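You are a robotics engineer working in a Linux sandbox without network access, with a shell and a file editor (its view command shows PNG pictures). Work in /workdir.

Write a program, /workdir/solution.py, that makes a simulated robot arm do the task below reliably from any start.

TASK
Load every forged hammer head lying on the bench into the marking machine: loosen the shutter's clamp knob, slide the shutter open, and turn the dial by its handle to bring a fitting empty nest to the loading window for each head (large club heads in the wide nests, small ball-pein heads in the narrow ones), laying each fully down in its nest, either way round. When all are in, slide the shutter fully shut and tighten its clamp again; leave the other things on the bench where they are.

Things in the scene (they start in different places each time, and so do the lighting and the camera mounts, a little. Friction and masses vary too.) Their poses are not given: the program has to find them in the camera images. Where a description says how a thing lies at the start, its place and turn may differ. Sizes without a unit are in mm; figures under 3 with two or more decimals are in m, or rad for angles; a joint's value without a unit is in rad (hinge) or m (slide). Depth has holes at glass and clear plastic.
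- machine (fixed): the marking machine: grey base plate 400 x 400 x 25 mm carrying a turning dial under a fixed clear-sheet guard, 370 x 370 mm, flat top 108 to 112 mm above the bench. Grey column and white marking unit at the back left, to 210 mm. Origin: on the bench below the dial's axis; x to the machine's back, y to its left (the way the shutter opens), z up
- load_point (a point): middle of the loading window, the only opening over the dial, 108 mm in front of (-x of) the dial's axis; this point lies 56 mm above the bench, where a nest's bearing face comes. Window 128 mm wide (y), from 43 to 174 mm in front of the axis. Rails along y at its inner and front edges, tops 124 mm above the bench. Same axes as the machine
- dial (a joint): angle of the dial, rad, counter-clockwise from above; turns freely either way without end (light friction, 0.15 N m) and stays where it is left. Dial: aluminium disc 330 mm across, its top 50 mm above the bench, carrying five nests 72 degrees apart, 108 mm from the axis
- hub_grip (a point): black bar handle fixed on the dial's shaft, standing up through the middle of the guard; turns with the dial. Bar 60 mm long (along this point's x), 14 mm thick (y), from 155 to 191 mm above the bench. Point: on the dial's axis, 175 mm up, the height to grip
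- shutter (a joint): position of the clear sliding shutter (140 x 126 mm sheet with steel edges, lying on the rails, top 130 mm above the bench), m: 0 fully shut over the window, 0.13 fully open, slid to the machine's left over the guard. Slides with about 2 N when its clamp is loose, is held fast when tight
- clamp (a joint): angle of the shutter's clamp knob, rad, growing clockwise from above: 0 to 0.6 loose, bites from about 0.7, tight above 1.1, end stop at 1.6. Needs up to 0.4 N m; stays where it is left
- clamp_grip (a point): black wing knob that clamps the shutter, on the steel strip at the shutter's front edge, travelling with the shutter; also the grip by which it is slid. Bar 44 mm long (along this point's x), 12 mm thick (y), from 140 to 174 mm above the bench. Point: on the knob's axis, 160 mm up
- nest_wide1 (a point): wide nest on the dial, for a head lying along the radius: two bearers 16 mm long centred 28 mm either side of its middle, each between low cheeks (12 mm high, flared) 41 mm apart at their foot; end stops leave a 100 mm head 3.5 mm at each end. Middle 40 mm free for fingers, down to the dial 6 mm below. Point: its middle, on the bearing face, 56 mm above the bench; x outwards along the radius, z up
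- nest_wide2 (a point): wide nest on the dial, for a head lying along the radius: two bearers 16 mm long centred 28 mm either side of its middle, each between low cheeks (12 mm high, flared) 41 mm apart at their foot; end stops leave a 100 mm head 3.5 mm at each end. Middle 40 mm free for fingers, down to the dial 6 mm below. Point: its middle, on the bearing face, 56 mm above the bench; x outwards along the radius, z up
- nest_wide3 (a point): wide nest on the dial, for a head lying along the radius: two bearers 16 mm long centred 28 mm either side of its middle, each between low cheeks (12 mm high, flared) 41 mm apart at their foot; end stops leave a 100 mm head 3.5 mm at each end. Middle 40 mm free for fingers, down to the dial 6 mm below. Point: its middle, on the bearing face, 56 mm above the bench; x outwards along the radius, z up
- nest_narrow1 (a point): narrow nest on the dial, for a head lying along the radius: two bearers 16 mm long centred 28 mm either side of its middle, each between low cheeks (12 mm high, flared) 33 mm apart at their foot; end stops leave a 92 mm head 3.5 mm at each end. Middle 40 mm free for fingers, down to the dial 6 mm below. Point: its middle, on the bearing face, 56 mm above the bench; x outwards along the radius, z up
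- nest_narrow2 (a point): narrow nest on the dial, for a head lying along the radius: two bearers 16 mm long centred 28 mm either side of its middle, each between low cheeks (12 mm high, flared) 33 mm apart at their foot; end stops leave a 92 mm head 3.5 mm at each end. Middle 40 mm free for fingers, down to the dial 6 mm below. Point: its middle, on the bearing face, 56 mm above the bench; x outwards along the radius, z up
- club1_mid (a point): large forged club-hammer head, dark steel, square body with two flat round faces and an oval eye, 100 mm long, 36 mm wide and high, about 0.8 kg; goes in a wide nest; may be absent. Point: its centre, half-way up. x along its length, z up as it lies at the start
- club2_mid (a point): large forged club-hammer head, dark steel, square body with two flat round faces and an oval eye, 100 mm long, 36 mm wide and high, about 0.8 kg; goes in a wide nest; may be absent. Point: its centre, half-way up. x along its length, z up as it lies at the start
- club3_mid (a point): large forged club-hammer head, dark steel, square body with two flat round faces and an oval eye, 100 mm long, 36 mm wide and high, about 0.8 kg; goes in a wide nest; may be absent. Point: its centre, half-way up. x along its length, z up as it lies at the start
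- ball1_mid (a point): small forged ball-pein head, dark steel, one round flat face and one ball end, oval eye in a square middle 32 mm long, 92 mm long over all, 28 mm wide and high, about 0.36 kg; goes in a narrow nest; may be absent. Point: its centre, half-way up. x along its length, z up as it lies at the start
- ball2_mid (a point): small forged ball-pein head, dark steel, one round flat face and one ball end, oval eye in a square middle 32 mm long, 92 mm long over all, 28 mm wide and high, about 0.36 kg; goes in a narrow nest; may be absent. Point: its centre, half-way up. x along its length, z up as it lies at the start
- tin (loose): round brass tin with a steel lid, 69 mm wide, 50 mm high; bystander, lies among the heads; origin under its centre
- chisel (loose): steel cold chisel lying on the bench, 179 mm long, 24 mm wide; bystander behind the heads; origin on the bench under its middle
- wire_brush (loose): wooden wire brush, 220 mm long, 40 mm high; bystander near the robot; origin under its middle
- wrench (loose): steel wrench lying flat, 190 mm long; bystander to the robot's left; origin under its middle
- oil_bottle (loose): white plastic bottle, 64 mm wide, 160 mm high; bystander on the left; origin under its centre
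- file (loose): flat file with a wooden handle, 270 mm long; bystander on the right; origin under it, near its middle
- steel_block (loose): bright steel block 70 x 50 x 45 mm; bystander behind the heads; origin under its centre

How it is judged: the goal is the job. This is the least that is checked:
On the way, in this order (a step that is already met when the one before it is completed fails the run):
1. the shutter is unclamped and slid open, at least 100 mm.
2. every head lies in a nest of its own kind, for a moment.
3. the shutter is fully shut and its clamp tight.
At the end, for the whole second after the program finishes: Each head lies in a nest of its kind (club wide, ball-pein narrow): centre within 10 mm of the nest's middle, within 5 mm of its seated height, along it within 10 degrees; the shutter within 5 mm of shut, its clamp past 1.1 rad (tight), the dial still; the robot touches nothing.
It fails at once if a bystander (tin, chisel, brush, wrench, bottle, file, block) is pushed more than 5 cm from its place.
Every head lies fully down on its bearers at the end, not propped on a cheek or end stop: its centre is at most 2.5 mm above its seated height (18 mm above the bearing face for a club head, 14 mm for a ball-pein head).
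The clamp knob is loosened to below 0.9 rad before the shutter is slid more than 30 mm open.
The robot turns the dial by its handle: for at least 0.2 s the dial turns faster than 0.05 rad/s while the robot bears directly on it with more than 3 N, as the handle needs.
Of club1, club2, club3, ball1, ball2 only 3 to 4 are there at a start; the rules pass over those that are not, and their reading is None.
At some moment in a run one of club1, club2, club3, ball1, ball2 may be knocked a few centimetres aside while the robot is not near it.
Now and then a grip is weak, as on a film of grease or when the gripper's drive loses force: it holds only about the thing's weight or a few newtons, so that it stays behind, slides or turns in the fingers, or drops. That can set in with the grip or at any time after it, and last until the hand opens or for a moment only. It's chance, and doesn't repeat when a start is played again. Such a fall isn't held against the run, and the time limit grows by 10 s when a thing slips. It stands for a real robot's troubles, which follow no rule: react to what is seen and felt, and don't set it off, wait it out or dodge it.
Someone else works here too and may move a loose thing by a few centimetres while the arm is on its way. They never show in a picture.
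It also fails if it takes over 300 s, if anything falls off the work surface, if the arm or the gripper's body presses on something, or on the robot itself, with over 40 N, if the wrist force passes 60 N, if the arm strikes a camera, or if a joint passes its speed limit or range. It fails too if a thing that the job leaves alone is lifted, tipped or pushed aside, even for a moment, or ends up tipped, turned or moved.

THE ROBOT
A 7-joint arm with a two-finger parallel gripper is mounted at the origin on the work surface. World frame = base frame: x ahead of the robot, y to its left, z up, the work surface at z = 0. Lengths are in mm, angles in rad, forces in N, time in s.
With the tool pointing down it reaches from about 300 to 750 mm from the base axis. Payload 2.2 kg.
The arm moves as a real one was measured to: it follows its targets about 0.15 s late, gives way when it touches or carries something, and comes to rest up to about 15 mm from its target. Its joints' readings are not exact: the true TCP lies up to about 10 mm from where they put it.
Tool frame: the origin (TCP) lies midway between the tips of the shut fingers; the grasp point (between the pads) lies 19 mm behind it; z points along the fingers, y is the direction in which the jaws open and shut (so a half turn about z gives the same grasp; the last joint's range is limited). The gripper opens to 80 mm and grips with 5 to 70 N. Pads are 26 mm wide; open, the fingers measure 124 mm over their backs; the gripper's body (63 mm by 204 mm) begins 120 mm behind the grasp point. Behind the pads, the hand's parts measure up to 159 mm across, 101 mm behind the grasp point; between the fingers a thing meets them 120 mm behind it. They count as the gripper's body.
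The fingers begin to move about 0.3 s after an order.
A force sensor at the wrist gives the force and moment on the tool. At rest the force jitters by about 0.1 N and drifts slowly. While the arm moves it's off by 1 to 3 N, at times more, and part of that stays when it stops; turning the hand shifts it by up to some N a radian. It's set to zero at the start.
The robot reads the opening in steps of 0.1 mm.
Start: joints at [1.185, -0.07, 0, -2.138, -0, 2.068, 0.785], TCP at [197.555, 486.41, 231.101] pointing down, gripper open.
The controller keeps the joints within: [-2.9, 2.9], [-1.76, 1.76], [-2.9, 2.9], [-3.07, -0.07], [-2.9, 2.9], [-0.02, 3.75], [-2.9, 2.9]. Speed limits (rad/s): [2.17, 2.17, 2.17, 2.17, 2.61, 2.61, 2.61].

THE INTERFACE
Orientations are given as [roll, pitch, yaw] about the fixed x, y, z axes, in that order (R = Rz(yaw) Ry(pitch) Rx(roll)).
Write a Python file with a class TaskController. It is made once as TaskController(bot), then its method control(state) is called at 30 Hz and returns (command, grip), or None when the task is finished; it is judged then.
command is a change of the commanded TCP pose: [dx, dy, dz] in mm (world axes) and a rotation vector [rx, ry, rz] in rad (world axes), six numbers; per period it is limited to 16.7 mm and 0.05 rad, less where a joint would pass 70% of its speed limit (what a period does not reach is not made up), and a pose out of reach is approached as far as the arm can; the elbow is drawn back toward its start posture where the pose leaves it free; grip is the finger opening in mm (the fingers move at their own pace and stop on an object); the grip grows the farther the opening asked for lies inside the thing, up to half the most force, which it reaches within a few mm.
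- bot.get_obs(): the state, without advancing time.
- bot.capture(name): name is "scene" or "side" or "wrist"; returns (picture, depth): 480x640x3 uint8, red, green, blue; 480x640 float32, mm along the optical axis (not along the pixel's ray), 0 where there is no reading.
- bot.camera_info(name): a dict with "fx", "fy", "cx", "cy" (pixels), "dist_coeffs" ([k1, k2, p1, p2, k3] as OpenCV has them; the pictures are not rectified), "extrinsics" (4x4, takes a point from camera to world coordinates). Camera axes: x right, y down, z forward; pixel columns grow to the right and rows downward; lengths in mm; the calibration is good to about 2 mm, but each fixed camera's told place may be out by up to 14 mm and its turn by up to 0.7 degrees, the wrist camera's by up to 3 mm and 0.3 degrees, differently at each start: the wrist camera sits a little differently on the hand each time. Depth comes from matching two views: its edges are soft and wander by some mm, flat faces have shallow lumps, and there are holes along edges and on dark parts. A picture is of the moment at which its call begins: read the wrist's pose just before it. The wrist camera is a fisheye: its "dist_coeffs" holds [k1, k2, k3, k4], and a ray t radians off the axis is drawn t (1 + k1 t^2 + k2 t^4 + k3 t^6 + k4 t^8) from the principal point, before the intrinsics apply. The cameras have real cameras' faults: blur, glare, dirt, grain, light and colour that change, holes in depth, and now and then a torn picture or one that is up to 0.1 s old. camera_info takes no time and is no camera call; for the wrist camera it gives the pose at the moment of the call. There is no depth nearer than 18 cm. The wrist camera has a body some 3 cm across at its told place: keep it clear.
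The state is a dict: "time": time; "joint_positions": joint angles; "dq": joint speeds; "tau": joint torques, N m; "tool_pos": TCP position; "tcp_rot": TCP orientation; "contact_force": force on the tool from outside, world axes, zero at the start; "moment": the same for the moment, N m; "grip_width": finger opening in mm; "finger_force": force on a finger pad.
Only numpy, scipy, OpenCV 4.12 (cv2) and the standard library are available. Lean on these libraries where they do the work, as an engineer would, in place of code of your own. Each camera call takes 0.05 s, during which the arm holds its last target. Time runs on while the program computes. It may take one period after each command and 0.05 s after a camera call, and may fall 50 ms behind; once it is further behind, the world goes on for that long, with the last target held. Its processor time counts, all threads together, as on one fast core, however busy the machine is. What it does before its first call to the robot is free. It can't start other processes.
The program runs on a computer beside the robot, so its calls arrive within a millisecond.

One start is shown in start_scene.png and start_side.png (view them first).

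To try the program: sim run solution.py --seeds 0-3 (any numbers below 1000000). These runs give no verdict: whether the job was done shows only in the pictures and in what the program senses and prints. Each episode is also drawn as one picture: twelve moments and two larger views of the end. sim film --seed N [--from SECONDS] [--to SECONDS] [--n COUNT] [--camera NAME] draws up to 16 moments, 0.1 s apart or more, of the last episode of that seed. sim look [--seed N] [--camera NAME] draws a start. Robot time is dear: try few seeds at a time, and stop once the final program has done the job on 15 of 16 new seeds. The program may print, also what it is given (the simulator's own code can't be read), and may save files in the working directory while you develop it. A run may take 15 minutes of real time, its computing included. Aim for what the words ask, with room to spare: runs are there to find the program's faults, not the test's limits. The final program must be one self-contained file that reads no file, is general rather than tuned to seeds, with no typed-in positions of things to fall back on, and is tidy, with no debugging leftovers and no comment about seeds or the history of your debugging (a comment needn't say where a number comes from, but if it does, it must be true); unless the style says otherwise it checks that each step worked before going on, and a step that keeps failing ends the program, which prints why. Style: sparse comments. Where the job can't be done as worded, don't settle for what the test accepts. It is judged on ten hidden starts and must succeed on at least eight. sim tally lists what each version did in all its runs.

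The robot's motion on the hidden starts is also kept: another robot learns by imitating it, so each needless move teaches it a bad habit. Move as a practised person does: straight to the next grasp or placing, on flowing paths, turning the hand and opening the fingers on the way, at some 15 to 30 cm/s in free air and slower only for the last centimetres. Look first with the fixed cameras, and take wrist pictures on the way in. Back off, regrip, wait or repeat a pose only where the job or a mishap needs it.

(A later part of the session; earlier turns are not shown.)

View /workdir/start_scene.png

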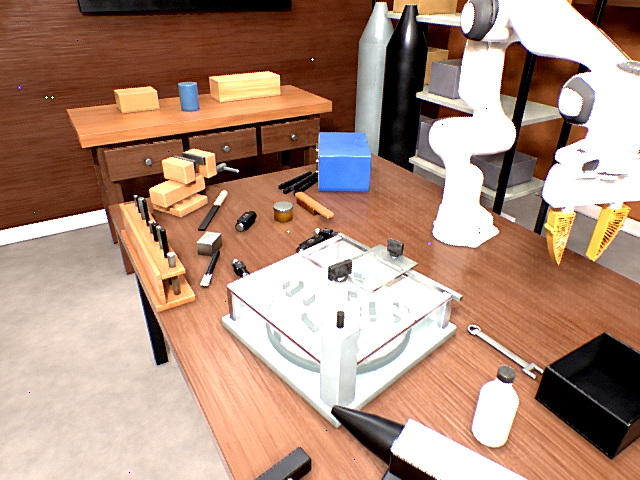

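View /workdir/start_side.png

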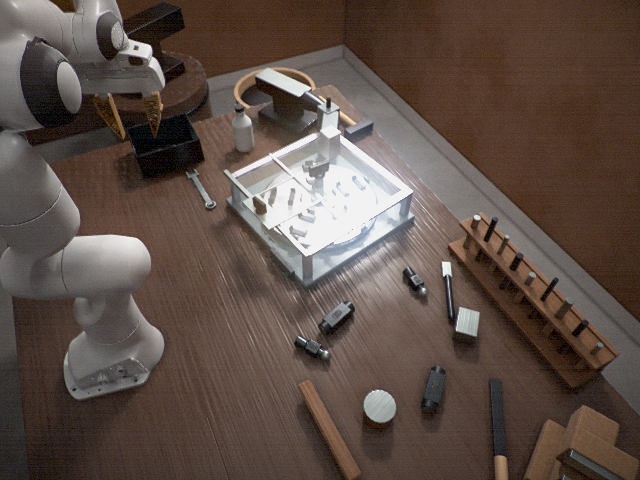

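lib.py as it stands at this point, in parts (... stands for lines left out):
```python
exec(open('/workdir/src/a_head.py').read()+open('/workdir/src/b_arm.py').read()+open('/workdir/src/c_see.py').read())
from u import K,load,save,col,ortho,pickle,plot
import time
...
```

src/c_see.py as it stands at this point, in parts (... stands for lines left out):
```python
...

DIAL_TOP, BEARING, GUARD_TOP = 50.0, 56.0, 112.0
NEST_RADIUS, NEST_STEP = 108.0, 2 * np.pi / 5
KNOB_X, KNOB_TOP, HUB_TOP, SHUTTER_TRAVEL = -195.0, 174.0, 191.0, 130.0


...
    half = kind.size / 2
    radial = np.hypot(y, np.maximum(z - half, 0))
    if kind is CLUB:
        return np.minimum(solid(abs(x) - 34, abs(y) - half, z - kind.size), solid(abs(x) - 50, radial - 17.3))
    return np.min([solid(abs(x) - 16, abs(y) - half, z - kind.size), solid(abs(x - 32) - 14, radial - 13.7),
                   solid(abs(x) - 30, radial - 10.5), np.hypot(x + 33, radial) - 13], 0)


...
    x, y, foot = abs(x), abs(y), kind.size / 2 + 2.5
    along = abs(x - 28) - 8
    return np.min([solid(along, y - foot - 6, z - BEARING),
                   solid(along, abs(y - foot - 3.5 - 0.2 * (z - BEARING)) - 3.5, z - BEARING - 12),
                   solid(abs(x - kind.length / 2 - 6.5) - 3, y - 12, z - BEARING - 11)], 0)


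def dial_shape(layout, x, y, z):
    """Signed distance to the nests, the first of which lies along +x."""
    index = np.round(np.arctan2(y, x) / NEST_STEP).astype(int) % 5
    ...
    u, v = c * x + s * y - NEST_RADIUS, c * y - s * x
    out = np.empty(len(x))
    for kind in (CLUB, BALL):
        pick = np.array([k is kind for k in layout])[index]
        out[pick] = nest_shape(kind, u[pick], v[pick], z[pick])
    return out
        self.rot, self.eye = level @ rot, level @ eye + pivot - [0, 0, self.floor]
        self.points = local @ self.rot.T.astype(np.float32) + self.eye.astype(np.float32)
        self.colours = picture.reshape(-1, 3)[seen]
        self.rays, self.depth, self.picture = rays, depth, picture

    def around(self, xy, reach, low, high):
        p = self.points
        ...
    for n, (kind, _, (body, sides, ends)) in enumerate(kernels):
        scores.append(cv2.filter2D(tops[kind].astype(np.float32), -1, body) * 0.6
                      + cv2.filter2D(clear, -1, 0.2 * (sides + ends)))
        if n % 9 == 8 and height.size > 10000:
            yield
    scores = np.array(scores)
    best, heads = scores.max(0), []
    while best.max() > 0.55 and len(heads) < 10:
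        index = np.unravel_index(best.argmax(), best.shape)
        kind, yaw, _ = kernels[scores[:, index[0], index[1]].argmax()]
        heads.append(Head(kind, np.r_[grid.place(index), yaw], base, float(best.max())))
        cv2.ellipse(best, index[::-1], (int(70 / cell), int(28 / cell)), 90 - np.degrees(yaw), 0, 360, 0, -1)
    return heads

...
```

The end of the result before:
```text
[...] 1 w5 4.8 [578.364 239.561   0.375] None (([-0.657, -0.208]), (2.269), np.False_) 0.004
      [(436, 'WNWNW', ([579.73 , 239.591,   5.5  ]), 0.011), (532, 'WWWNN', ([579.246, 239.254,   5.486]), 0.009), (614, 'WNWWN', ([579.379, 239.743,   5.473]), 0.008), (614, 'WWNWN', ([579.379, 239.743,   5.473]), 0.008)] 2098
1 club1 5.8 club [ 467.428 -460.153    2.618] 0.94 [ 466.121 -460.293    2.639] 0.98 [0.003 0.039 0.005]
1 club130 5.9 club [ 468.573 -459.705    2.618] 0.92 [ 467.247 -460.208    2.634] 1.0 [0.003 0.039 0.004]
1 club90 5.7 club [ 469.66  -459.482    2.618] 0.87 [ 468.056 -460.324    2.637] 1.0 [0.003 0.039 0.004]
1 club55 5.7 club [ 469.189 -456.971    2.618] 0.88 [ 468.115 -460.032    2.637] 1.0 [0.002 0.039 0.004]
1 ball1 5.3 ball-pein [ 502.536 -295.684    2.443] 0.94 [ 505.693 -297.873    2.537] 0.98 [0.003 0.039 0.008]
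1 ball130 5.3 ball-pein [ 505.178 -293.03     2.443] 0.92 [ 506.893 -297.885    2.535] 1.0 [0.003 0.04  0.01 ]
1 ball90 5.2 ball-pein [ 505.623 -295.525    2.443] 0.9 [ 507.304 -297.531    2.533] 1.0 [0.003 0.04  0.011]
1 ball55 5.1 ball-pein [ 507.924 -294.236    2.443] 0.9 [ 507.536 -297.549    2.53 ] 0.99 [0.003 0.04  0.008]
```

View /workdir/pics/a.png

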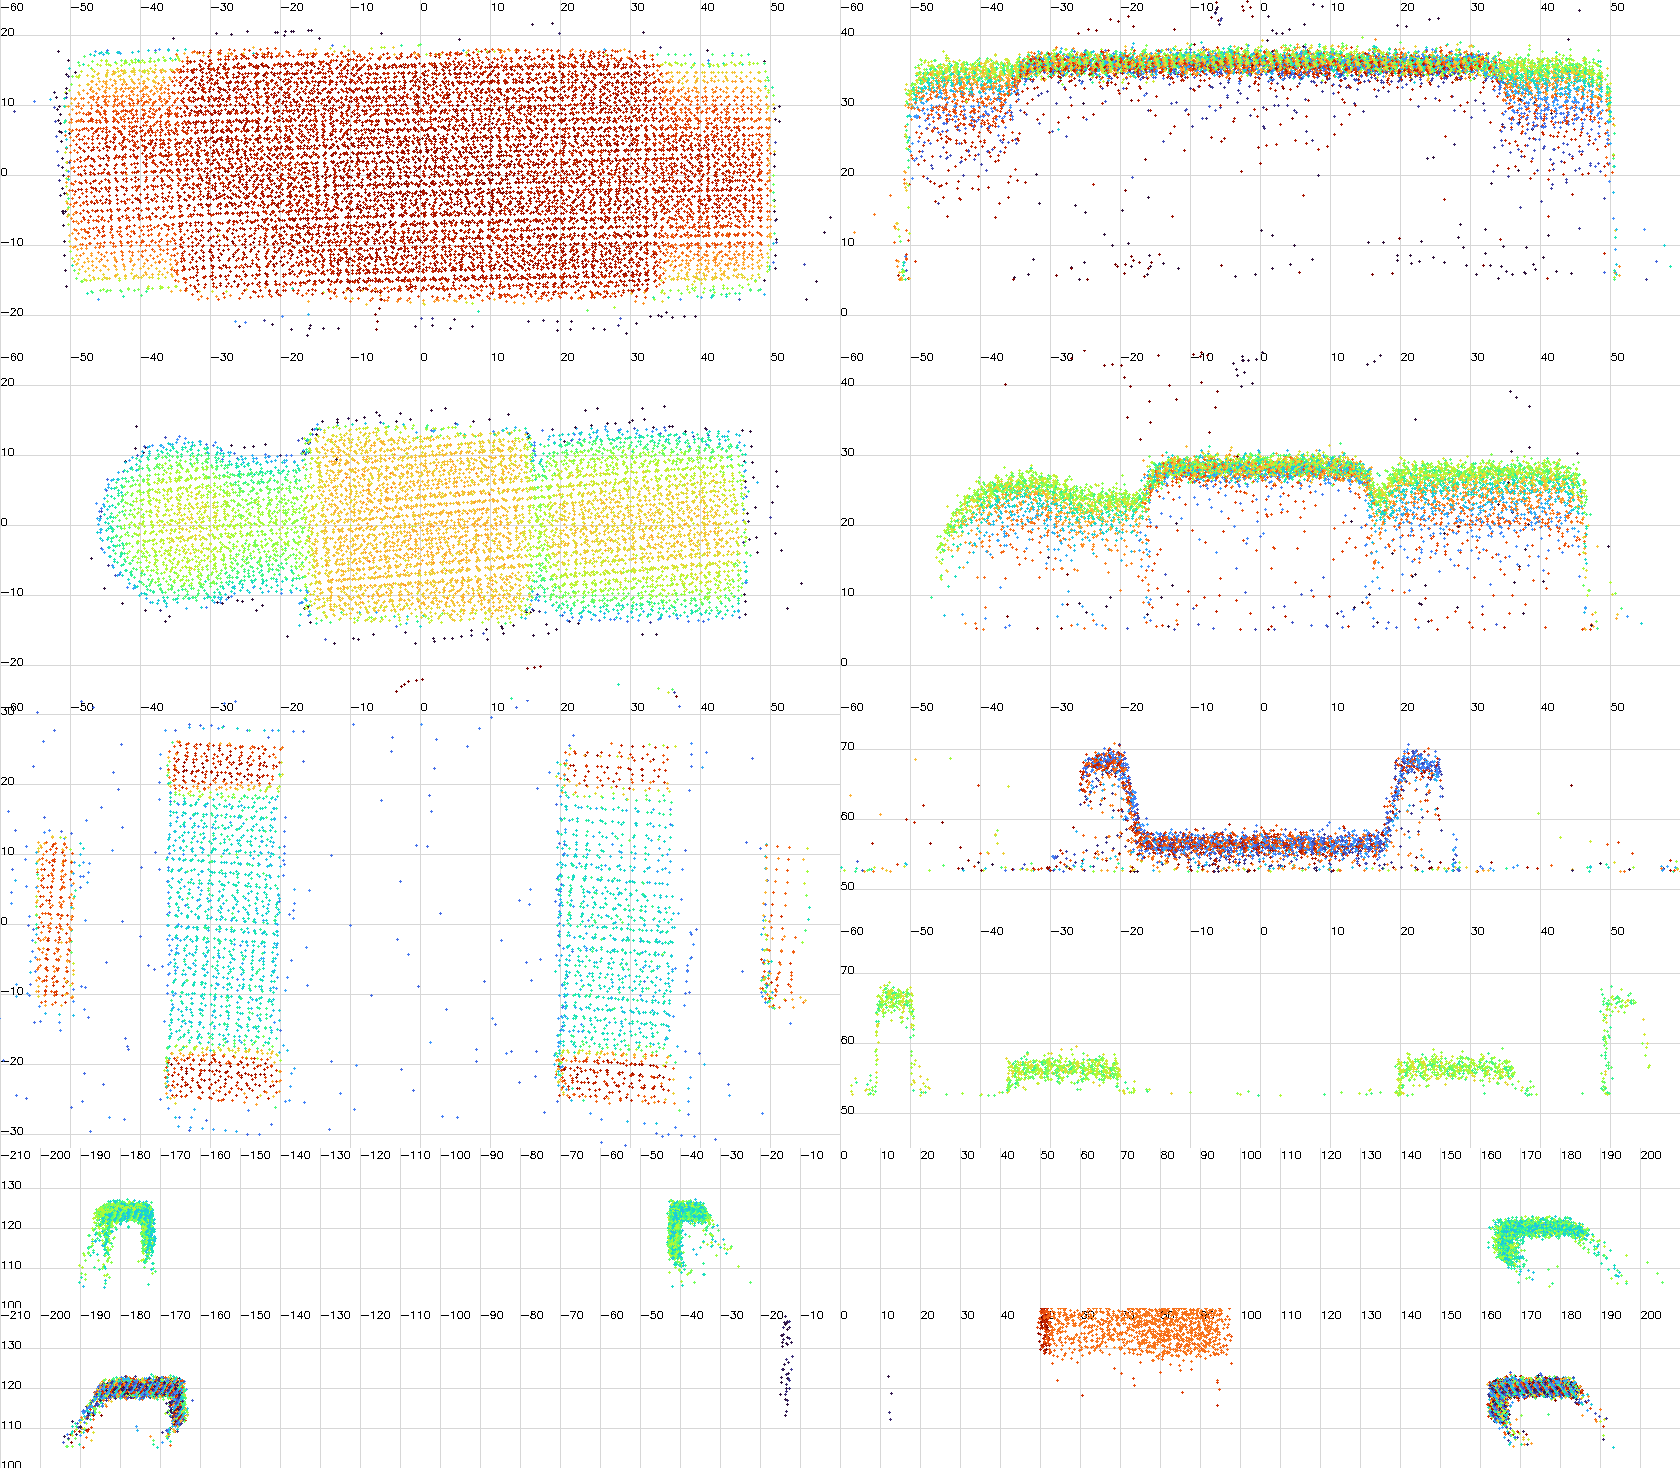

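```bash
cd /workdir; python3 - <<'E'
s=open('src/c_see.py').read()
s=s.replace("= -195.0, 174.0","= -192.0, 174.0")
s=s.replace("radial - 17.3","radial - 17").replace("radial - 13.7","radial - 13.3").replace("radial - 10.5), np.hypot(x + 33, radial) - 13]","radial - 9.5), np.hypot(x + 34, radial) - 12]")
s=s.replace("abs(y - foot - 3.5 - 0.2 * (z - BEARING)) - 3.5","abs(y - foot - 3.2 - 0.26 * (z - BEARING)) - 3").replace("z - BEARING - 11","z - BEARING - 10")
s=s.replace('''3.5)


def solid''','''3.5)
LAYOUT = (CLUB, BALL, CLUB, BALL, CLUB)  # nests counter-clockwise, the first in line with the handle


def solid''')
s=s.replace("def dial_shape(layout, x, y, z):","def dial_shape(x, y, z):").replace("for k in layout]","for k in LAYOUT]")
s=s.replace("        self.rays, self.depth, self.picture = rays, depth, picture\n","")
s=s.replace("if n % 9 == 8 and","if n % 6 == 5 and")
s=s.replace('''        heads.append(Head(kind, np.r_[grid.place(index), yaw], base, float(best.max())))
''','''        head = Head(kind, np.r_[grid.place(index), yaw], base, float(best.max()))
        x, y = abs(to_local(head.pose, p[:, :2]).T)
        top = p[(x < 40) & (y < kind.size / 2), 2]
        if len(top) > 20 and np.percentile(top, 80) - base > kind.size - 4.5:
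            heads.append(head)
''').replace("while best.max() > 0.55 and len(heads) < 10:","while best.max() > 0.62:")
s+='''def find_stray(view, kind, xy, reach, low, high, allowed):
    """A head lying anyhow on the machine, from the largest patch of points between two heights."""
    points = view.around(xy, reach, low, high)
    points = points[allowed(points)]
    grid = HeightMap(points, xy - reach, xy + reach, 3)
    count, labels, stats, _ = cv2.connectedComponentsWithStats(
        cv2.morphologyEx(grid.seen.astype(np.uint8), cv2.MORPH_CLOSE, np.ones((3, 3))))
    if count < 2 or stats[1:, cv2.CC_STAT_AREA].max() < 70:
        return None
    i, j = ((points[:, :2] - grid.low) / grid.cell).astype(int).T
    points = points[labels[i, j] == 1 + stats[1:, cv2.CC_STAT_AREA].argmax()]
    axis = np.linalg.eigh(np.cov(points[:, :2].T))[1][:, 1]
    pose = np.r_[points[:, :2].mean(0), np.arctan2(axis[1], axis[0])]
    local = to_local(pose, points[:, :2])
    middle = np.percentile(local, [1, 99], axis=0).mean(0)
    top = np.percentile(points[abs(local[:, 0] - middle[0]) < 16, 2], 70)
    return Head(kind, np.r_[to_world(pose, middle), pose[2]], top - kind.size)


def nest_pose(dial, index):
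    """Middle of a nest, facing the dial's axis."""
    angle = dial[2] + index * NEST_STEP
    return np.r_[dial[:2] + rot2(angle) @ [NEST_RADIUS, 0], angle + np.pi]


def dial_points(view, dial, low, high):
    """Points over the dial, their heights taken against its top."""
    points = view.around(dial, 166, 38, high + 10)
    top = points[points[:, 2] < 62, 2]
    if len(top) < 300:
        return points[:0]
    points[:, 2] += DIAL_TOP - np.median(top[abs(top - np.percentile(top, 30)) < 3])
    return points[(points[:, 2] > low) & (points[:, 2] < high)]


def fit_dial(view, guesses, filled, give):
    """Dial pose (axis, direction of the first nest) from what shows through the window."""
    points = dial_points(view, guesses[0], 45, 71)
    for index in filled:
        x, y = abs(to_local(nest_pose(guesses[0], index), points[:, :2]).T)
        points = points[(x > LAYOUT[index].length / 2 + 2) | (y > LAYOUT[index].size / 2 + 2)]
    raised, flat = thin(points[points[:, 2] > 53.7], 600), thin(points[points[:, 2] < 52.5], 700)
    if len(raised) < 60:
        return None
    tries = [fit_pose(on_floor(dial_shape, DIAL_TOP), np.r_[raised, flat], g, give) for g in guesses]
    pose, off = min(tries, key=lambda t: np.log1p(t[1] ** 2).sum())
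    return pose if np.mean(abs(off[:len(raised)]) < 1.5) > 0.62 else None


def seating(view, dial, index):
    """Height above its seat and slope of the head in a nest, or None if none shows there."""
    kind, nest = LAYOUT[index], nest_pose(dial, index)
    points = dial_points(view, dial, BEARING + kind.size - 5, 112)
    x, y = to_local(nest, points[:, :2]).T
    flat = (abs(x) < (30 if kind is CLUB else 12)) & (abs(y) < kind.size / 2 - 5)
    ridge = (abs(x) < 42) & (abs(y) < 4)
    if flat.sum() < 20 or ridge.sum() < 15:
        return None
    rise = points[:, 2] - BEARING - kind.size
    return float(np.median(rise[flat])), float(np.percentile(rise[ridge], 85))


def plan_grasp(view, head):
    """Height of the fingertips above the head's base, and an opening that clears its neighbours."""
    half = head.kind.size / 2
    points = view.around(head.pose, 110, head.base + 2.5, head.base + 135)
    x, y = abs(to_local(head.pose, points[:, :2]).T)
    z = points[:, 2] - head.base
    options = []
    for tip in (5.0, 9.0, 13.0):
        beside = (x < 17) & (y > half + 5) & (z > tip - 2.5) & (z < 100)
        room = np.sort(y[beside] - half - 5 - 0.2 * (z[beside] - tip))
        gap = room[8] if len(room) > 8 else 11.0
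        strikes_body = np.sum((x < 36) & (y < 86) & (z > tip + 113)) > 20 and head.base == 0
        options.append((min(gap, 5.0) - 3 * strikes_body - 0.1 * tip, tip, gap))
    _, tip, gap = max(options)
    return tip, head.kind.size + 2 * float(np.clip(gap, 3.5, 11))


'''
s=s.replace('"""Height above its seat and slope of the head in a nest, or None if none shows there."""','"""How far the middle and the highest part of a nest\'s head stand too high, or None if none shows."""')
open('src/c_see.py','w').write(s)
E
cat > src/d_job.py <<'E'
# ---------------------------------------------------------------- the job

OVER_HANDLES, CARRY = 212.0, 165.0  # TCP heights above the bench
KNOB_GRIP, HUB_GRIP = 143.0, 158.0
CLAMP_LOOSE, CLAMP_TIGHT = 0.33, 1.42
TRIES = 4
XY, Z, YAW = slice(0, 2), slice(2, 3), slice(3, 4)


class Mishap(Exception):
    """A step went wrong in a way that another try may put right."""


class Dropped(Mishap):
    pass


def heading(yaw):
    return np.array([np.cos(yaw), np.sin(yaw)])


def yaw_choices(yaw, xy, turn=0.0):
    """The half turns of a grasp yaw that keep the last joint in range, also after a further turn."""
    azimuth = np.arctan2(xy[1], xy[0])
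    first = azimuth + wrap(yaw - azimuth, np.pi)
    return [y for y in first + np.pi * np.arange(-1, 2)
            if all(-1.8 < end - azimuth < 3.3 for end in (y, y + turn))]


class TaskController:
    def __init__(self, bot):
        self.bot = bot
        self.kernels = head_kernels(4)
        self.rays = {name: pixel_rays(bot.camera_info(name)) for name in ("scene", "side", "wrist")}
        self.arm = None
        self.floor = None  # bench height under the hand, as the joint readings have it
        self.camera_shifts = []  # sideways error of the wrist camera, felt at each grip on a handle
        self.machine = self.side_machine = self.dial = self.handle = self.knob = self.shut_at = None
        self.heads, self.not_heads, self.filled = [], [], []
        self.held = None
        self.job = self.run()

    def control(self, state):
        self.arm = self.arm or Arm(state)
        self.arm.sense(state)
        try:
            next(self.job)
        except StopIteration:
            return None
        except Failure as why:
            print(f"Stopped: {why}.")
            return None
        return self.arm.command()

    def run(self):
        yield from self.find_workplace()
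        yield from self.attempt("opening the shutter", self.open_shutter)
        while self.heads:
            index = self.choose_nest()
            yield from self.attempt("turning the dial", self.present_nest, index)
            yield from self.load_nest(index)
        yield from self.attempt("shutting the shutter", self.shut_shutter)
        yield from self.wait(lambda: self.arm.left() <= 0)
        print(f"Done: {len(self.filled)} heads loaded, shutter shut and clamped.")

    def attempt(self, name, step, *args):
        for _ in range(TRIES):
            try:
                return (yield from step(*args))
            except Mishap as why:
                self.report(name, why)
                last = why
        raise Failure(f"{name} failed {TRIES} times, last because {last}")

    def report(self, name, why):
        print(f"{self.arm.time:.1f} s, {name}: {why}")

    # ---- looking

    def look(self, name="wrist"):
        arm = self.arm
        pos = self.bot.get_obs()["tool_pos"]
        extrinsics = np.array(self.bot.camera_info(name)["extrinsics"], float)
        picture, depth = self.bot.capture(name)
        if name != "wrist":
            view = View(self.rays[name], extrinsics, picture, depth, extrinsics[:3, 3])
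        else:
            extrinsics[:3, 3] += arm.rot.apply([0, np.median(self.camera_shifts or [0]), 0])
            turn = rot2(np.arctan2(pos[1], pos[0]))
            view = View(self.rays[name], extrinsics, picture, depth, pos, (turn @ arm.lean, self.floor or 0))
            if view.plane and self.floor is None:
                self.floor, arm.lean = view.floor, view.tilt @ turn
            elif view.plane:
                # A late picture shows the bench at a wrong height, so each counts only a little.
                self.floor += np.clip(0.7 * (view.floor - self.floor), -1, 1)
                arm.lean = arm.lean + np.clip(0.5 * (view.tilt @ turn - arm.lean), -0.003, 0.003)
        arm.sense(self.bot.get_obs())
        return view

    def find_workplace(self):
        self.look()
        for _ in range(TRIES):
            views = [self.look(name) for name in ("side", "scene")]
            poses = [find_machine(view) for view in views]
            if poses[0] is not None:
                break
            yield
        else:
            raise Failure("the side camera does not show the machine")
        self.side_machine = poses[0]
        agreeing = [p for p in poses if p is not None and np.linalg.norm(p[:2] - poses[0][:2]) < 50]
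        self.machine = np.mean(agreeing, 0)
        self.knob = np.r_[to_world(self.machine, [KNOB_X, 0]), self.machine[2] - 1.35]
        bar = find_bar(views[0], poses[0], HUB_TOP, 60)
        self.handle = bar and bar[0][2]

    def survey(self):
        """Updates the list of heads on the bench from the side camera."""
        view = self.look("side")
        yield
        found = yield from search_heads(view, (100, -720), (800, 100), self.kernels, 4)
        seen = []
        for head in found:
            local = to_local(self.side_machine, head.pose[:2])
            head.pose = np.r_[to_world(self.machine, local), head.pose[2] + self.machine[2] - self.side_machine[2]]
            if (max(abs(local + [6, 0]) - [6, 0]) > 210 and 250 < np.linalg.norm(head.pose[:2]) < 790
                    and head.score > 0.67 and all(np.linalg.norm(head.pose[:2] - p) > 30 for p in self.not_heads)):
                seen.append(head)
        if len(seen) < len(self.heads):
            seen += [old for old in self.heads if not any(
                new.kind is old.kind and np.linalg.norm(new.pose[:2] - old.pose[:2]) < 60 for new in seen)]
        self.heads = []
        for head in seen:
            if sum(h.kind is head.kind for h in self.heads) < len(self.free_nests(head.kind)):
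                self.heads.append(head)

    def see_knob(self, view):
        """Updates the knob's pose from a wrist view and says whether it showed."""
        bar = find_bar(view, self.knob, KNOB_TOP, 44)
        if bar is None:
            return False
        (*xy, yaw), whole = bar
        if not whole:
            xy = to_world(bar[0], [to_local(bar[0], self.knob[:2])[0], 0])
        self.knob = np.r_[xy, self.machine[2] - 0.8 + wrap(yaw - self.machine[2] + 0.8, np.pi)]
        return True

    def see_machine(self, view):
        pose = fit_frame(view.around(self.machine, 300, 116, 126), self.machine, 2.5)
        if pose is not None:
            self.knob[:2] = to_world(pose, to_local(self.machine, self.knob[:2]))
            self.machine = pose
        bar = find_bar(view, self.machine, HUB_TOP, 60)
        if bar and bar[1]:
            self.handle = bar[0][2]
        return self.see_knob(view)

    def see_dial(self, view, give=(3, 3, 0.03)):
        if self.dial is not None:
            pose = fit_dial(view, [self.dial], self.filled, give)
            if pose is not None and np.linalg.norm(pose[:2] - self.dial[:2]) > 7:
                return False
        elif self.handle is not None:
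            guesses = [np.r_[self.machine[:2], self.handle + a + b] for a in (0, np.pi) for b in (-0.1, 0, 0.1)]
            pose = fit_dial(view, guesses, [], give)
        else:
            return False
        if pose is not None:
            self.dial = pose
        return pose is not None

    def clamp(self):
        return self.machine[2] - self.knob[2]

    def shutter(self, xy=None):
        return to_local(self.machine, self.knob[:2] if xy is None else xy)[1] - (self.shut_at or 0.0)

    # ---- moving

    def wait(self, done, limit=8.0):
        """Lets the arm go on until done() holds, watching a held head; False if time ran out."""
        arm, end = self.arm, self.arm.time + limit
        while not done():
            if arm.time > end:
                return False
            if self.held and arm.width < self.held.size - 7:
                raise Dropped("the head slipped out of the fingers")
            if np.linalg.norm(arm.force) > 38:
                arm.goal = arm.goal + np.r_[0.4 * arm.force, 0]
                raise Mishap("the hand met too much force")
            yield
        return True

    def pause(self, seconds):
        yield from self.wait(lambda: False, seconds)

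    def ending(self, seconds, axes=slice(0, 4)):
        yield from self.wait(lambda: self.arm.left(axes) <= seconds)

    def height(self):
        return self.arm.pose[2] - self.floor

    def rise(self, height, overlap=0.35):
        """Starts going straight up and returns when a sideways move may blend in."""
        self.arm.stiff[:] = 1
        if self.arm.goal[2] < self.floor + height - 3:
            self.arm.move(z=self.floor + height, speed=160, least=0.65)
        yield from self.ending(overlap, Z)

    def steer(self, xy, yaw):
        """Bends the moves under way towards a corrected target."""
        arm = self.arm
        arm.move(xy=xy, yaw=arm.goal[3] + wrap(yaw - arm.goal[3], np.pi), speed=70, least=max(0.4, arm.left(XY)))

    def lined_up(self, tolerance):
        arm = self.arm
        return np.linalg.norm(arm.pose[:2] - arm.goal[:2]) < tolerance and abs(arm.pose[3] - arm.goal[3]) < tolerance / 50

    def lower(self, until, resistance=9.0):
        """Waits on a descent; False, with the descent stopped, if something pushes back."""
        arm, unloaded = self.arm, self.arm.force[2]
        yield from self.wait(lambda: until() or arm.force[2] - unloaded > resistance or arm.pose[2] - arm.expected[2] > 12)
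        if until():
            return True
        arm.halt()
        arm.move(z=arm.pose[2], least=0.2)
        return False

    def close_on(self, size):
        """Shuts the fingers; True once they rest on something of this size."""
        arm, widths = self.arm, deque(maxlen=4)
        arm.grip = max(size - 14.0, 0.0)

        def stopped():
            widths.append(arm.width)
            if arm.state["finger_force"] > 2:
                arm.stiff[:3] = 0
            return len(widths) == 4 and abs(widths[0] - arm.width) < 0.4 and arm.width < size + 3

        yield from self.wait(stopped, 2.0)
        return abs(arm.width - size + 1) < 4

    def let_go(self, size, opening):
        self.held, self.arm.payload, self.arm.grip = None, 0.0, opening
        yield from self.wait(lambda: self.arm.width > min(size + 5, opening - 1), 1.5)

    # ---- handles

    def take_handle(self, height, size, target):
        """Goes down from above a handle and grips it, noting how far the fingers centre the hand."""
        arm = self.arm
        yield from self.wait(lambda: self.lined_up(9) and arm.left(XY) < 0.3, 3)
        arm.move(z=self.floor + height, speed=75, least=0.8)
        if not (yield from self.lower(lambda: arm.left(Z) < 0.15)):
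            yield from self.rise(OVER_HANDLES)
            raise Mishap("the fingers came down on the handle")
        if not (yield from self.close_on(size)):
            yield from self.leave_handle(size)
            raise Mishap("the fingers did not close on the handle")
        felt = arm.rot.inv().apply([*(arm.pose[:2] - target[:2]), 0])[1]
        if abs(felt) < 6:
            self.camera_shifts.append(np.median(self.camera_shifts or [0]) + felt)

    def work_handle(self, size, lead=0.0):
        """Waits for the moves under way; False if the handle forces the fingers or holds the hand back."""
        arm = self.arm

        def slipping():
            return abs(arm.width - size + 1) > 4.5 or np.linalg.norm(arm.force) > 25

        yield from self.wait(lambda: arm.left() <= lead or slipping())
        if not slipping():
            return True
        arm.halt()
        arm.move(xy=arm.pose[:2], yaw=arm.pose[3])
        return False

    def leave_handle(self, size):
        yield from self.let_go(size, 46.0)
        yield from self.rise(OVER_HANDLES, 0.25)

    def take_knob(self, see):
        arm = self.arm
        arm.grip = 46.0
        arm.move(xy=self.knob[:2], z=self.floor + OVER_HANDLES, yaw=self.knob[2], speed=180, least=0.7)
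        seen = False
        for left in (0.75, 0.3, 0.0, 0.0, 0.0):
            if left == 0 and seen:
                break
            yield from self.ending(left)
            yield
            before = self.knob.copy()
            shown = see(self.look())
            seen = shown and np.linalg.norm(self.knob[:2] - before[:2]) < 4
            self.steer(self.knob[:2], self.knob[2])
        if not shown:
            raise Mishap("the clamp knob does not show")
        yield from self.take_handle(KNOB_GRIP, 12, self.knob)

    def turn_knob(self, angle, lead):
        self.arm.move(yaw=self.machine[2] - angle, least=0.5)
        return (yield from self.work_handle(12, lead))

    def slide_shutter(self, position, lead):
        arm = self.arm
        along = heading(self.machine[2] + np.pi / 2)
        arm.move(xy=arm.goal[:2] + along * (position - self.shutter(arm.goal[:2])), speed=105, least=0.5)
        return (yield from self.work_handle(12, lead))

    def leave_knob(self):
        """Lets go, then looks at the knob on the way up."""
        yield from self.let_go(12, 46.0)
        self.knob = np.r_[self.arm.pose[:2], self.arm.pose[3]]
        yield from self.rise(OVER_HANDLES, 0.1)
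        for _ in range(3):
            view = self.look()
            if self.see_knob(view):
                return view
            yield from self.pause(0.15)
        if self.search_knob(view):
            return view
        raise Mishap("the clamp knob does not show")

    def search_knob(self, view):
        for y in np.arange(0, SHUTTER_TRAVEL + 1, 13):
            self.knob[:2] = to_world(self.machine, [KNOB_X, y])
            if self.see_knob(view):
                return self.see_knob(view)
        return False

    def open_shutter(self):
        yield from self.take_knob(self.see_machine)
        if self.shut_at is None:
            self.shut_at = self.shutter()
        if (yield from self.turn_knob(CLAMP_LOOSE, 0.15)):
            yield from self.slide_shutter(SHUTTER_TRAVEL, 0.05)
        if not self.heads:
            yield from self.survey()
        view = yield from self.leave_knob()
        if self.shutter() < SHUTTER_TRAVEL - 8:
            raise Mishap(f"the shutter is only {self.shutter():.0f} mm open")
        if not self.heads:
            raise Failure("no head shows on the bench")
        if not self.see_dial(view):
            yield from self.find_dial()

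    def find_dial(self):
        """Looks straight into the window when the dial was not made out in passing."""
        yield from self.rise(OVER_HANDLES + 15)
        self.arm.move(xy=to_world(self.machine, [-120, 0]), yaw=self.machine[2], least=0.8)
        yield from self.ending(0)
        for _ in range(TRIES):
            yield from self.pause(0.2)
            view = self.look()
            bar = find_bar(view, self.machine, HUB_TOP, 60)
            if bar and self.dial is None:
                self.handle = bar[0][2]
            elif bar:
                self.dial[2] += wrap(bar[0][2] - self.dial[2], np.pi)
            if self.see_dial(view):
                return
        raise Failure("the nests cannot be made out through the window")

    def shut_shutter(self):
        yield from self.rise(OVER_HANDLES)
        yield from self.take_knob(self.see_knob)
        going = True
        if self.shutter() > 2.5:
            if self.clamp() > 0.55:
                going = yield from self.turn_knob(CLAMP_LOOSE, 0.15)
            going = going and (yield from self.slide_shutter(-5, 0))
            going = going and (yield from self.wait(lambda: self.shutter(self.arm.pose[:2]) < 4, 0.6))
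        if going:
            yield from self.turn_knob(CLAMP_TIGHT, 0)
        yield from self.leave_knob()
        if self.shutter() > 3 or self.clamp() < 1.22:
            raise Mishap(f"the shutter stands {self.shutter():.1f} mm open, its clamp at {self.clamp():.2f} rad")

    # ---- dial

    def free_nests(self, kind):
        return [i for i in range(5) if LAYOUT[i] is kind and i not in self.filled]

    def turn_needed(self, index):
        return wrap(self.machine[2] - nest_pose(self.dial, index)[2])

    def choose_nest(self):
        """First nest of the order that loads the remaining heads with the least turning."""
        def cost(order):
            turns = abs(wrap(np.diff([0] + [self.turn_needed(i) for i in order])))
            return turns.sum() + 3 * np.sum(turns > 0.1)

        wanted = sorted(h.kind.name for h in self.heads)
        free = self.free_nests(CLUB) + self.free_nests(BALL)
        return min((order for order in permutations(free, len(wanted))
                    if sorted(LAYOUT[i].name for i in order) == wanted), key=cost)[0]

    def present_nest(self, index):
        arm, turn = self.arm, self.turn_needed(index)
        if abs(turn) < 0.1:
            return
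        yield from self.rise(OVER_HANDLES)
        yaw = min(yaw_choices(self.dial[2], self.dial, turn),
                  key=lambda y: abs(y - arm.goal[3]) + 0.7 * abs(y + turn - self.machine[2]))
        arm.grip = 46.0
        arm.move(xy=self.dial[:2], yaw=yaw, speed=150, least=0.9)
        yield from self.take_handle(HUB_GRIP, 14, self.dial)
        start = self.dial[2] - yaw
        arm.move(yaw=yaw + turn, least=0.7)
        turned = yield from self.work_handle(14, 0.9)
        yield from self.survey()
        turned = turned and (yield from self.work_handle(14))
        yield from self.let_go(14, 46.0)
        self.dial[2] = start + arm.pose[3]
        yield from self.rise(OVER_HANDLES, 0.1)
        view = self.look()
        bar = find_bar(view, self.dial, HUB_TOP, 60)
        if bar and abs(wrap(bar[0][2] - self.dial[2], np.pi)) > 0.07 or not turned:
            yield from self.find_dial()
        if abs(self.turn_needed(index)) > 0.1:
            raise Mishap("the nest did not come to the window")

    # ---- heads

    def load_nest(self, index):
        kind, arm = LAYOUT[index], self.arm
        window = nest_pose(self.dial, index)[:2]
        head = None
        for _ in range(TRIES + 2):
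            choices = [h for h in self.heads if h.kind is kind]
            if head is None and not choices:
                return
            head = head or min(choices, key=lambda h: np.linalg.norm(h.pose[:2] - window))
            self.heads = [h for h in self.heads if h is not head]
            try:
                hold = yield from self.pick(head)
                if hold is None:
                    self.not_heads.append(head.pose[:2])
                    yield from self.rise(OVER_HANDLES)
                    yield from self.survey()
                    head = None
                    continue
                yield from self.place(index, *hold)
                return
            except Mishap as why:
                self.report(f"loading a {kind.name} head", why)
                last = why
            head = yield from self.find_again(kind)
        raise Failure(f"loading a {kind.name} head kept failing, last because {last}")

    def on_machine(self, points):
        """Which points may belong to a head lying on the guard or in the window."""
        x, y = to_local(self.machine, points[:, :2]).T
        z = points[:, 2]
        window = (abs(x + 108) < 63) & (abs(y) < 61)
        for index in self.filled:
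            u, v = abs(to_local(nest_pose(self.dial, index), points[:, :2]).T)
            window &= (u > 54) | (v > 22)
        guard = (abs(x + 15) < 215) & (abs(y) < 215) & (np.hypot(x, y) > 36) & ((x < 35) | (y < 35))
        return (window & (z < 108)) | (guard & (z > 133) & (np.hypot(*(points[:, :2] - self.knob[:2]).T) > 30))

    def sight_head(self, view, head):
        """The head near where it was last seen, or None."""
        if head.base > 0:
            rough = find_stray(view, head.kind, head.pose[:2], 75, max(head.base + 12, 71), head.base + 60, self.on_machine)
            fitted = rough and fit_head(view, rough)
            return fitted if fitted and fitted.score > 0.8 else rough
        fitted = fit_head(view, head)
        if fitted and fitted.score > 0.9:
            return fitted
        near = finish(search_heads(view, head.pose[:2] - 130, head.pose[:2] + 130, self.kernels, 4))
        others = [h.pose[:2] for h in self.heads]
        for guess in sorted(near, key=lambda h: np.linalg.norm(h.pose[:2] - head.pose[:2])):
            if guess.kind is head.kind and all(np.linalg.norm(guess.pose[:2] - p) > 20 for p in others):
                fitted = fit_head(view, guess)
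                if fitted and fitted.score > 0.8:
                    return fitted
        return None

    def pick(self, head):
        """Grips a head; returns its offset along the fingers' x and the tips' height above its base."""
        arm, kind = self.arm, head.kind
        yaw = min(yaw_choices(head.pose[2], head.pose), key=lambda y: abs(y - arm.goal[3]) + abs(y - self.machine[2]))
        hover = max(head.base + 70, 145.0)
        tip, arm.grip = 5.0, kind.size + 22
        travel = 0.0
        if np.linalg.norm(head.pose[:2] - arm.goal[:2]) > 12 or abs(yaw - arm.goal[3]) > 0.2:
            travel = arm.move(xy=head.pose[:2], yaw=yaw, speed=185, least=0.7)
            arm.move(z=self.floor + hover, least=max(0.6 * travel, 0.6), delay=0.45 * travel)
        yield from self.ending(0.5 if travel else 0.0)

        # Pictures on the way in, until one taken low agrees with the one before.
        low, misses, agreed = head.base + 62, 0, False
        for _ in range(14):
            view = self.look()
            found = self.sight_head(view, head)
            if found is None:
                misses += 1
                if misses == 4:
                    return None
            else:
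                agreed = np.linalg.norm(found.pose[:2] - head.pose[:2]) < 2.5
                head, low = found, found.base + 62
                tip, arm.grip = plan_grasp(view, head)
                self.steer(head.pose[:2], head.pose[2])
                if agreed and self.height() < low + 35:
                    break
                yield from self.wait(lambda: np.linalg.norm(arm.ref[:2] - arm.goal[:2]) < 14, 2)
                if abs(arm.goal[2] - self.floor - low) > 5:
                    arm.move(z=self.floor + low, speed=100, least=0.6)
            yield from self.pause(0.22)
        else:
            raise Mishap("the head was not seen steadily")

        yield from self.wait(lambda: self.lined_up(4) and abs(arm.width - arm.grip) < 5, 1.5)
        arm.move(z=self.floor + head.base + tip, speed=62, least=0.8)
        if not (yield from self.lower(lambda: arm.left(Z) < 0.1)):
            raise Mishap("the fingers came down on something")
        if not (yield from self.close_on(kind.size)):
            raise Mishap("the fingers did not close on the head")
        self.held, arm.payload = kind, kind.weight
        return (head.pose[:2] - arm.pose[:2]) @ heading(arm.pose[3]), self.height() - head.base

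    def place(self, index, along, tip):
        arm, kind = self.arm, LAYOUT[index]

        def target():
            nest = nest_pose(self.dial, index)
            return nest[:2] - along * heading(nest[2]), self.machine[2] + wrap(nest[2] - self.machine[2])

        xy, yaw = target()
        in_window = self.height() > DIAL_TOP and self.height() < GUARD_TOP
        yield from self.rise(max(self.height() + 22, 100) if in_window else max(CARRY, self.height() + 45),
                             0.1 if in_window else 0.45)
        arm.move(xy=xy, yaw=yaw, speed=185, least=0.7)
        for distance in (100, 45):
            yield from self.wait(lambda: np.linalg.norm(arm.pose[:2] - arm.goal[:2]) < distance)
            if self.see_dial(self.look()):
                self.steer(*target())
            yield
        yield from self.wait(lambda: self.lined_up(12))
        seat = BEARING + tip
        arm.move(z=self.floor + seat + 20, speed=95, least=0.7)
        for height in (seat + 75, seat + 45):
            if not (yield from self.lower(lambda: self.height() < height)):
                break
            if self.see_dial(self.look(), (1.5, 1.5, 0.002)):
                self.steer(*target())
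            yield
        else:
            yield from self.wait(lambda: self.lined_up(1.3) and arm.left(Z) < 0.3, 1.5)
            arm.move(z=self.floor + seat - 1, least=0.75)
            yield from self.lower(lambda: arm.left(Z) <= 0, kind.weight + 5)
        arm.stiff[2], arm.payload = 0, 0.0
        yield from self.let_go(kind.size, kind.size + 16)
        self.filled.append(index)
        try:
            yield from self.check_seating(index)
        except Mishap:
            self.filled.pop()
            raise

    def check_seating(self, index):
        arm = self.arm
        yield from self.rise(OVER_HANDLES, 0.6)
        if not self.heads:
            yield from self.survey()
        yield from self.wait(lambda: self.height() > 135)
        for _ in range(3):
            view = self.look()
            excess = seating(view, self.dial, index)
            if excess and -3.5 < excess[0] < 1.8 and excess[1] < 3:
                self.see_dial(view)
                return
            arm.grip = 70.0
            yield from self.pause(0.35)
        raise Mishap("the head does not lie fully down in its nest")

    def find_again(self, kind):
        """After a mishap: opens the hand, draws back and looks for the head."""
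        arm = self.arm
        arm.halt()
        low_in_window = DIAL_TOP < self.height() < 135 and max(abs(to_local(self.machine, arm.pose[:2]))) < 185
        yield from self.let_go(kind.size, kind.size + 16 if low_in_window or self.height() < 60 else 70.0)
        spot = arm.pose[:2].copy()
        near_machine = max(abs(to_local(self.machine, spot))) < 290
        yield from self.rise(OVER_HANDLES if near_machine else CARRY, 0.1)
        arm.grip = 70.0
        for back in (0, 60, 0):
            if back:
                arm.move(xy=spot - back * heading(arm.goal[3]), z=self.floor + OVER_HANDLES + 30, least=0.8)
            yield from self.ending(0)
            yield from self.pause(0.3)
            view = self.look()
            head = find_stray(view, kind, spot, 220, 72, 178, self.on_machine) if near_machine else None
            if head:
                self.see_dial(view)
                return head
            yield
            head = self.sight_head(view, Head(kind, np.r_[spot, arm.pose[3]]))
            if head:
                return head
        known = sum(h.kind is kind for h in self.heads)
        yield from self.survey()
        if sum(h.kind is kind for h in self.heads) <= known:
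            raise Failure(f"a {kind.name} head fell where the cameras cannot find it")
        return None
E
cat >> src/c_see.py <<'E'
def finish(generator):
    try:
        while True:
            next(generator)
    except StopIteration as end:
        return end.value


E
cat > src/z_dev.py <<'E'


import pickle, time as _t
np.set_printoptions(suppress=True, precision=2, linewidth=200)
_T = TaskController
def _w(name, fmt):
    f = globals()[name]
    def g(*a, **k):
        r = f(*a, **k); _me.say(name, fmt(r, a)); return r
    globals()[name] = g
_w('seating', lambda r, a: r and np.round(r, 2))
_w('plan_grasp', lambda r, a: np.round(r, 1))
_w('fit_dial', lambda r, a: r if r is None else (r.round(3).tolist(), len(a[1])))
class TaskController(_T):
    def __init__(s, bot):
        global _me; _me = s
        s.log, s.pics, s.txt = [], [], []
        s.key = int(abs(bot.camera_info('scene')['extrinsics'][0][3]) * 100)
        class B:
            get_obs = staticmethod(bot.get_obs); camera_info = staticmethod(bot.camera_info)
            def capture(_, n):
                st, ci = bot.get_obs(), bot.camera_info(n); r = bot.capture(n); s.pics.append((n, st, ci, *r)); return r
        super().__init__(B())
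    def say(s, *a): s.txt.append(f'{s.arm.time:6.2f} #{len(s.pics)-1} z{s.arm.pose[2]-(s.floor or 0):.0f} ' + ' '.join(map(str, a)))
    def report(s, n, w): s.say('!!', n, w); super().report(n, w)
    def sight_head(s, v, h):
        r = super().sight_head(v, h); s.say('head', r and (r.kind.name, r.pose.round(2).tolist(), round(float(r.base), 1), round(r.score, 2)), 'floor', round(v.floor, 1)); return r
    def see_knob(s, v):
        r = super().see_knob(v); s.say('knob', r, to_local(s.machine, s.knob[:2]), round(s.clamp(), 2), s.machine.round(3).tolist()); return r
    def survey(s):
        yield from super().survey(); s.say('survey', [(h.kind.name[0], h.pose.round(1).tolist(), round(h.score, 2)) for h in s.heads])
    def close_on(s, z):
        r = yield from super().close_on(z); s.say('closed', r, s.arm.width, round(s.arm.state['finger_force'], 1), s.arm.pose - s.arm.goal, s.arm.force, np.round(s.camera_shifts, 1)); return r
    def let_go(s, *a):
        s.say('release', s.arm.width, s.arm.pose - s.arm.goal, s.arm.force); yield from super().let_go(*a)
    def place(s, i, *a):
        s.say('place', i, np.round(a, 1)); yield from super().place(i, *a)
    def control(s, st):
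        t = _t.process_time()
        try: c = super().control(st)
        except Exception:
            import traceback; traceback.print_exc(); c = None
        a = s.arm
        if c is None:
            print('key', s.key)
            open(f'/workdir/d/r_{s.key}.txt', 'w').write('\n'.join(s.txt) + '\n')
            pickle.dump((s.log, [(n, st, ci, im, dp.astype('f2')) for n, st, ci, im, dp in s.pics]), open(f'/workdir/d/r_{s.key}.pkl', 'wb'))
        else: s.log.append((st, a.ref.copy(), a.expected.copy(), a.pose.copy(), a.trim.copy(), c, _t.process_time() - t))
        return c
E
cat > mk.sh <<'E'
#!/bin/bash
cd /workdir; cat src/a_head.py src/b_arm.py src/c_see.py src/d_job.py > solution.py; cat solution.py src/z_dev.py > dev.py; python3 -m py_compile dev.py
E
./mk.sh; df -h /workdir | tail -1; sim run dev.py --seeds 0-0; cat d/r_107679.txt
```

```text
/dev/vda        252G  2.9G   79G   4% /
seed 0: stopped at 55.18 s: the program stopped with an error, or used up its computing time (55.18 s, 0.23 s of it while the program computed)
  peaks (forces smoothed over 0.04 s; joint_speed as a share of its limit): {'wrist_N': 10.32, 'joint_speed': 0.56}; upsets: ['club3 knocked at 52.8 s']
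  printed:
    Traceback (most recent call last):
      File "/workdir/dev.py", line 1182, in control
        pickle.dump((s.log, [(n, st, ci, im, dp.astype('f2')) for n, st, ci, im, dp in s.pics]), open(f'/workdir/d/r_{s.key}.pkl', 'wb'))
        ~~~~~~~~~~~^^^^^^^^^^^^^^^^^^^^^^^^^^^^^^^^^^^^^^^^^^^^^^^^^^^^^^^^^^^^^^^^^^^^^^^^^^^^^^^^^^^^^^^^^^^^^^^^^^^^^^^^^^^^^^^^^^^^^^
    OSError: [Errno 27] File too large
    Done: 3 heads loaded, shutter shut and clamped.
    key 107679
seed 0 drawn, picture: /workdir/pics/film_37_0.png
1 run
  2.31 #3 z215 knob True [-191.43   -0.06] 1.48 [624.703, 183.504, 0.144]
  2.79 #4 z211 knob True [-191.64   -2.89] 1.48 [626.154, 184.419, 0.143]
  4.51 #4 z142 closed True 10.08 35.0 [ 0.95  0.4  -1.05  0.  ] [ 1.38 -1.54 -1.04] []
  7.22 #5 z142 survey [('b', [439.3, -179.4, 3.0], 0.83), ('b', [691.2, -186.1, -0.0], 0.83), ('c', [586.2, -277.0, -0.0], 0.82)]
  7.22 #5 z142 release 10.08 [ 0.44 -3.97 -0.79  0.  ] [ 0.07 -2.49 -0.44]
  8.22 #6 z199 knob True [-191.55  123.2 ] 0.4 [626.154, 184.419, 0.143]
  8.22 #6 z199 fit_dial ([625.355, 184.433, 2.097], 6)
 10.41 #7 z172 head ('ball-pein', [437.0, -186.27, 6.21], 0.0, 0.98) floor 3.5
 10.41 #7 z172 plan_grasp [ 5. 50.]
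 10.72 #8 z149 head ('ball-pein', [436.52, -186.9, 6.21], 0.0, 0.99) floor 3.5
 10.72 #8 z149 plan_grasp [ 5. 50.]
 10.97 #9 z119 head ('ball-pein', [436.39, -186.82, 6.21], 0.0, 0.99) floor 3.5
 10.97 #9 z119 plan_grasp [ 5. 50.]
 11.22 #10 z81 head ('ball-pein', [436.43, -186.62, 6.19], 0.0, 0.99) floor 3.7
 11.22 #10 z81 plan_grasp [13. 35.]
 12.97 #10 z12 closed True 25.704 35.0 [-1.07 -0.08 -0.89 -0.  ] [ 0.04 -0.58  2.15] [-1.]
 12.97 #10 z12 place 1 [ 1.1 12.1]
 14.91 #11 z165 fit_dial ([626.703, 181.881, 2.098], 1)
 15.09 #12 z166 fit_dial ([626.183, 180.753, 2.084], 1)
 15.81 #13 z133 fit_dial ([626.441, 181.858, 2.088], 1)
 15.99 #14 z106 fit_dial ([626.522, 182.122, 2.089], 1)
 16.84 #14 z68 release 25.704 [0.07 0.15 1.35 0.  ] [ 1.07 -0.51 -3.24]
 17.91 #15 z154 seating [-0.44  0.56]
 17.91 #15 z154 fit_dial ([626.251, 181.593, 2.087], 1)
 21.32 #15 z157 closed True 12.095999999999998 35.0 [ 2.78  0.92 -0.51  0.  ] [-0.11  0.63  1.81] [-1.]
 22.27 #16 z158 survey [('b', [691.2, -190.1, 0.2], 0.86), ('c', [586.3, -273.0, 0.2], 0.82)]
 22.91 #16 z158 release 12.222 [ 3.55  0.6  -0.27  0.02] [ 1.22  0.98 -0.86]
 26.02 #18 z169 head ('club', [583.34, -289.63, 0.15], 0.0, 0.98) floor 4.6
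 26.02 #18 z169 plan_grasp [ 5.  55.9]
 26.44 #19 z146 head ('club', [582.49, -293.71, 0.13], 0.0, 0.99) floor 2.6
 26.44 #19 z146 plan_grasp [ 5. 58.]
 26.69 #20 z118 head ('club', [583.14, -289.08, 0.14], 0.0, 0.99) floor 4.9
 26.69 #20 z118 plan_grasp [ 5. 58.]
 26.94 #21 z79 head ('club', [584.0, -289.1, 0.15], 0.0, 1.0) floor 5.1
 26.94 #21 z79 plan_grasp [13. 43.]
 28.69 #21 z12 closed True 33.894 35.0 [-0.83  0.21 -0.56 -0.  ] [-1.3   1.56  2.99] [-1.   1.9]
 28.69 #21 z12 place 2 [ 0.8 12.4]
 31.06 #22 z167 fit_dial ([626.706, 179.638, 0.779], 1)
 31.31 #23 z168 fit_dial ([627.041, 181.186, 0.794], 1)
 32.02 #24 z134 fit_dial ([626.674, 181.17, 0.793], 1)
 32.21 #25 z107 fit_dial ([626.604, 181.693, 0.793], 1)
 33.23 #25 z74 release 33.39 [-1.24  0.25  6.54 -0.  ] [-3.37 -1.24  3.47]
 34.29 #26 z153 seating [0.07 0.85]
 34.29 #26 z153 fit_dial ([626.611, 181.735, 0.792], 1)
 36.67 #26 z157 closed True 12.095999999999998 35.0 [ 1.42 -1.18 -0.69 -0.  ] [ 1.22 -0.08 -0.3 ] [-1.   1.9]
 37.59 #27 z157 survey [('b', [691.2, -190.1, -0.0], 0.82)]
 38.23 #27 z157 release 12.095999999999998 [ 1.04  0.69 -0.56  0.02] [ 0.98 -0.34 -0.52]
 40.91 #29 z178 head ('ball-pein', [683.64, -201.47, 0.06], 0.0, 0.98) floor 5.1
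 40.91 #29 z178 plan_grasp [ 5. 50.]
 41.33 #30 z145 head ('ball-pein', [683.8, -202.55, 0.07], 0.0, 0.99) floor 5.3
 41.33 #30 z145 plan_grasp [ 5. 50.]
 41.58 #31 z117 head ('ball-pein', [683.94, -202.44, 0.06], 0.0, 0.99) floor 5.1
 41.58 #31 z117 plan_grasp [ 5. 50.]
 41.83 #32 z78 head ('ball-pein', [684.41, -202.29, 0.06], 0.0, 1.0) floor 5.5
 41.83 #32 z78 plan_grasp [13. 35.]
 43.61 #32 z12 closed True 24.948 35.0 [ 0.42  1.51 -0.79  0.  ] [-0.18  1.18  1.67] [-1.   1.9  2.3]
 43.61 #32 z12 place 3 [-0.5 12.2]
 45.74 #33 z167 fit_dial ([621.154, 191.487, -0.445], 1)
 45.96 #34 z167 fit_dial ([626.419, 179.658, -0.461], 1)
 46.71 #35 z129 fit_dial ([627.246, 179.479, -0.473], 1)
 46.86 #36 z107 fit_dial ([626.658, 179.586, -0.473], 1)
 47.71 #36 z68 release 24.948 [-0.14  0.42  1.1  -0.  ] [ 0.8  -0.39 -3.71]
 48.76 #37 z130 survey []
 48.79 #38 z154 seating [-0.29  0.41]
 48.79 #38 z154 fit_dial ([626.545, 179.832, -0.473], 1)
 48.98 #39 z193 knob False [-191.55  123.2 ] 0.4 [626.154, 184.419, 0.143]
 49.42 #40 z212 knob False [-191.55  123.2 ] 0.4 [626.154, 184.419, 0.143]
 49.74 #41 z213 knob True [-193.75  120.09] 0.33 [626.154, 184.419, 0.143]
 51.49 #41 z142 closed True 9.953999999999999 35.0 [ 0.93  1.63 -0.96  0.  ] [ 1.3  -0.11 -0.53] [-1.   1.9  2.3]
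 54.02 #41 z142 release 10.08 [ 2.06  5.74 -1.09  0.04] [ 0.6   4.35 -1.61]
 55.02 #42 z199 knob True [-192.36   -3.11] 1.4 [626.154, 184.419, 0.143]
```

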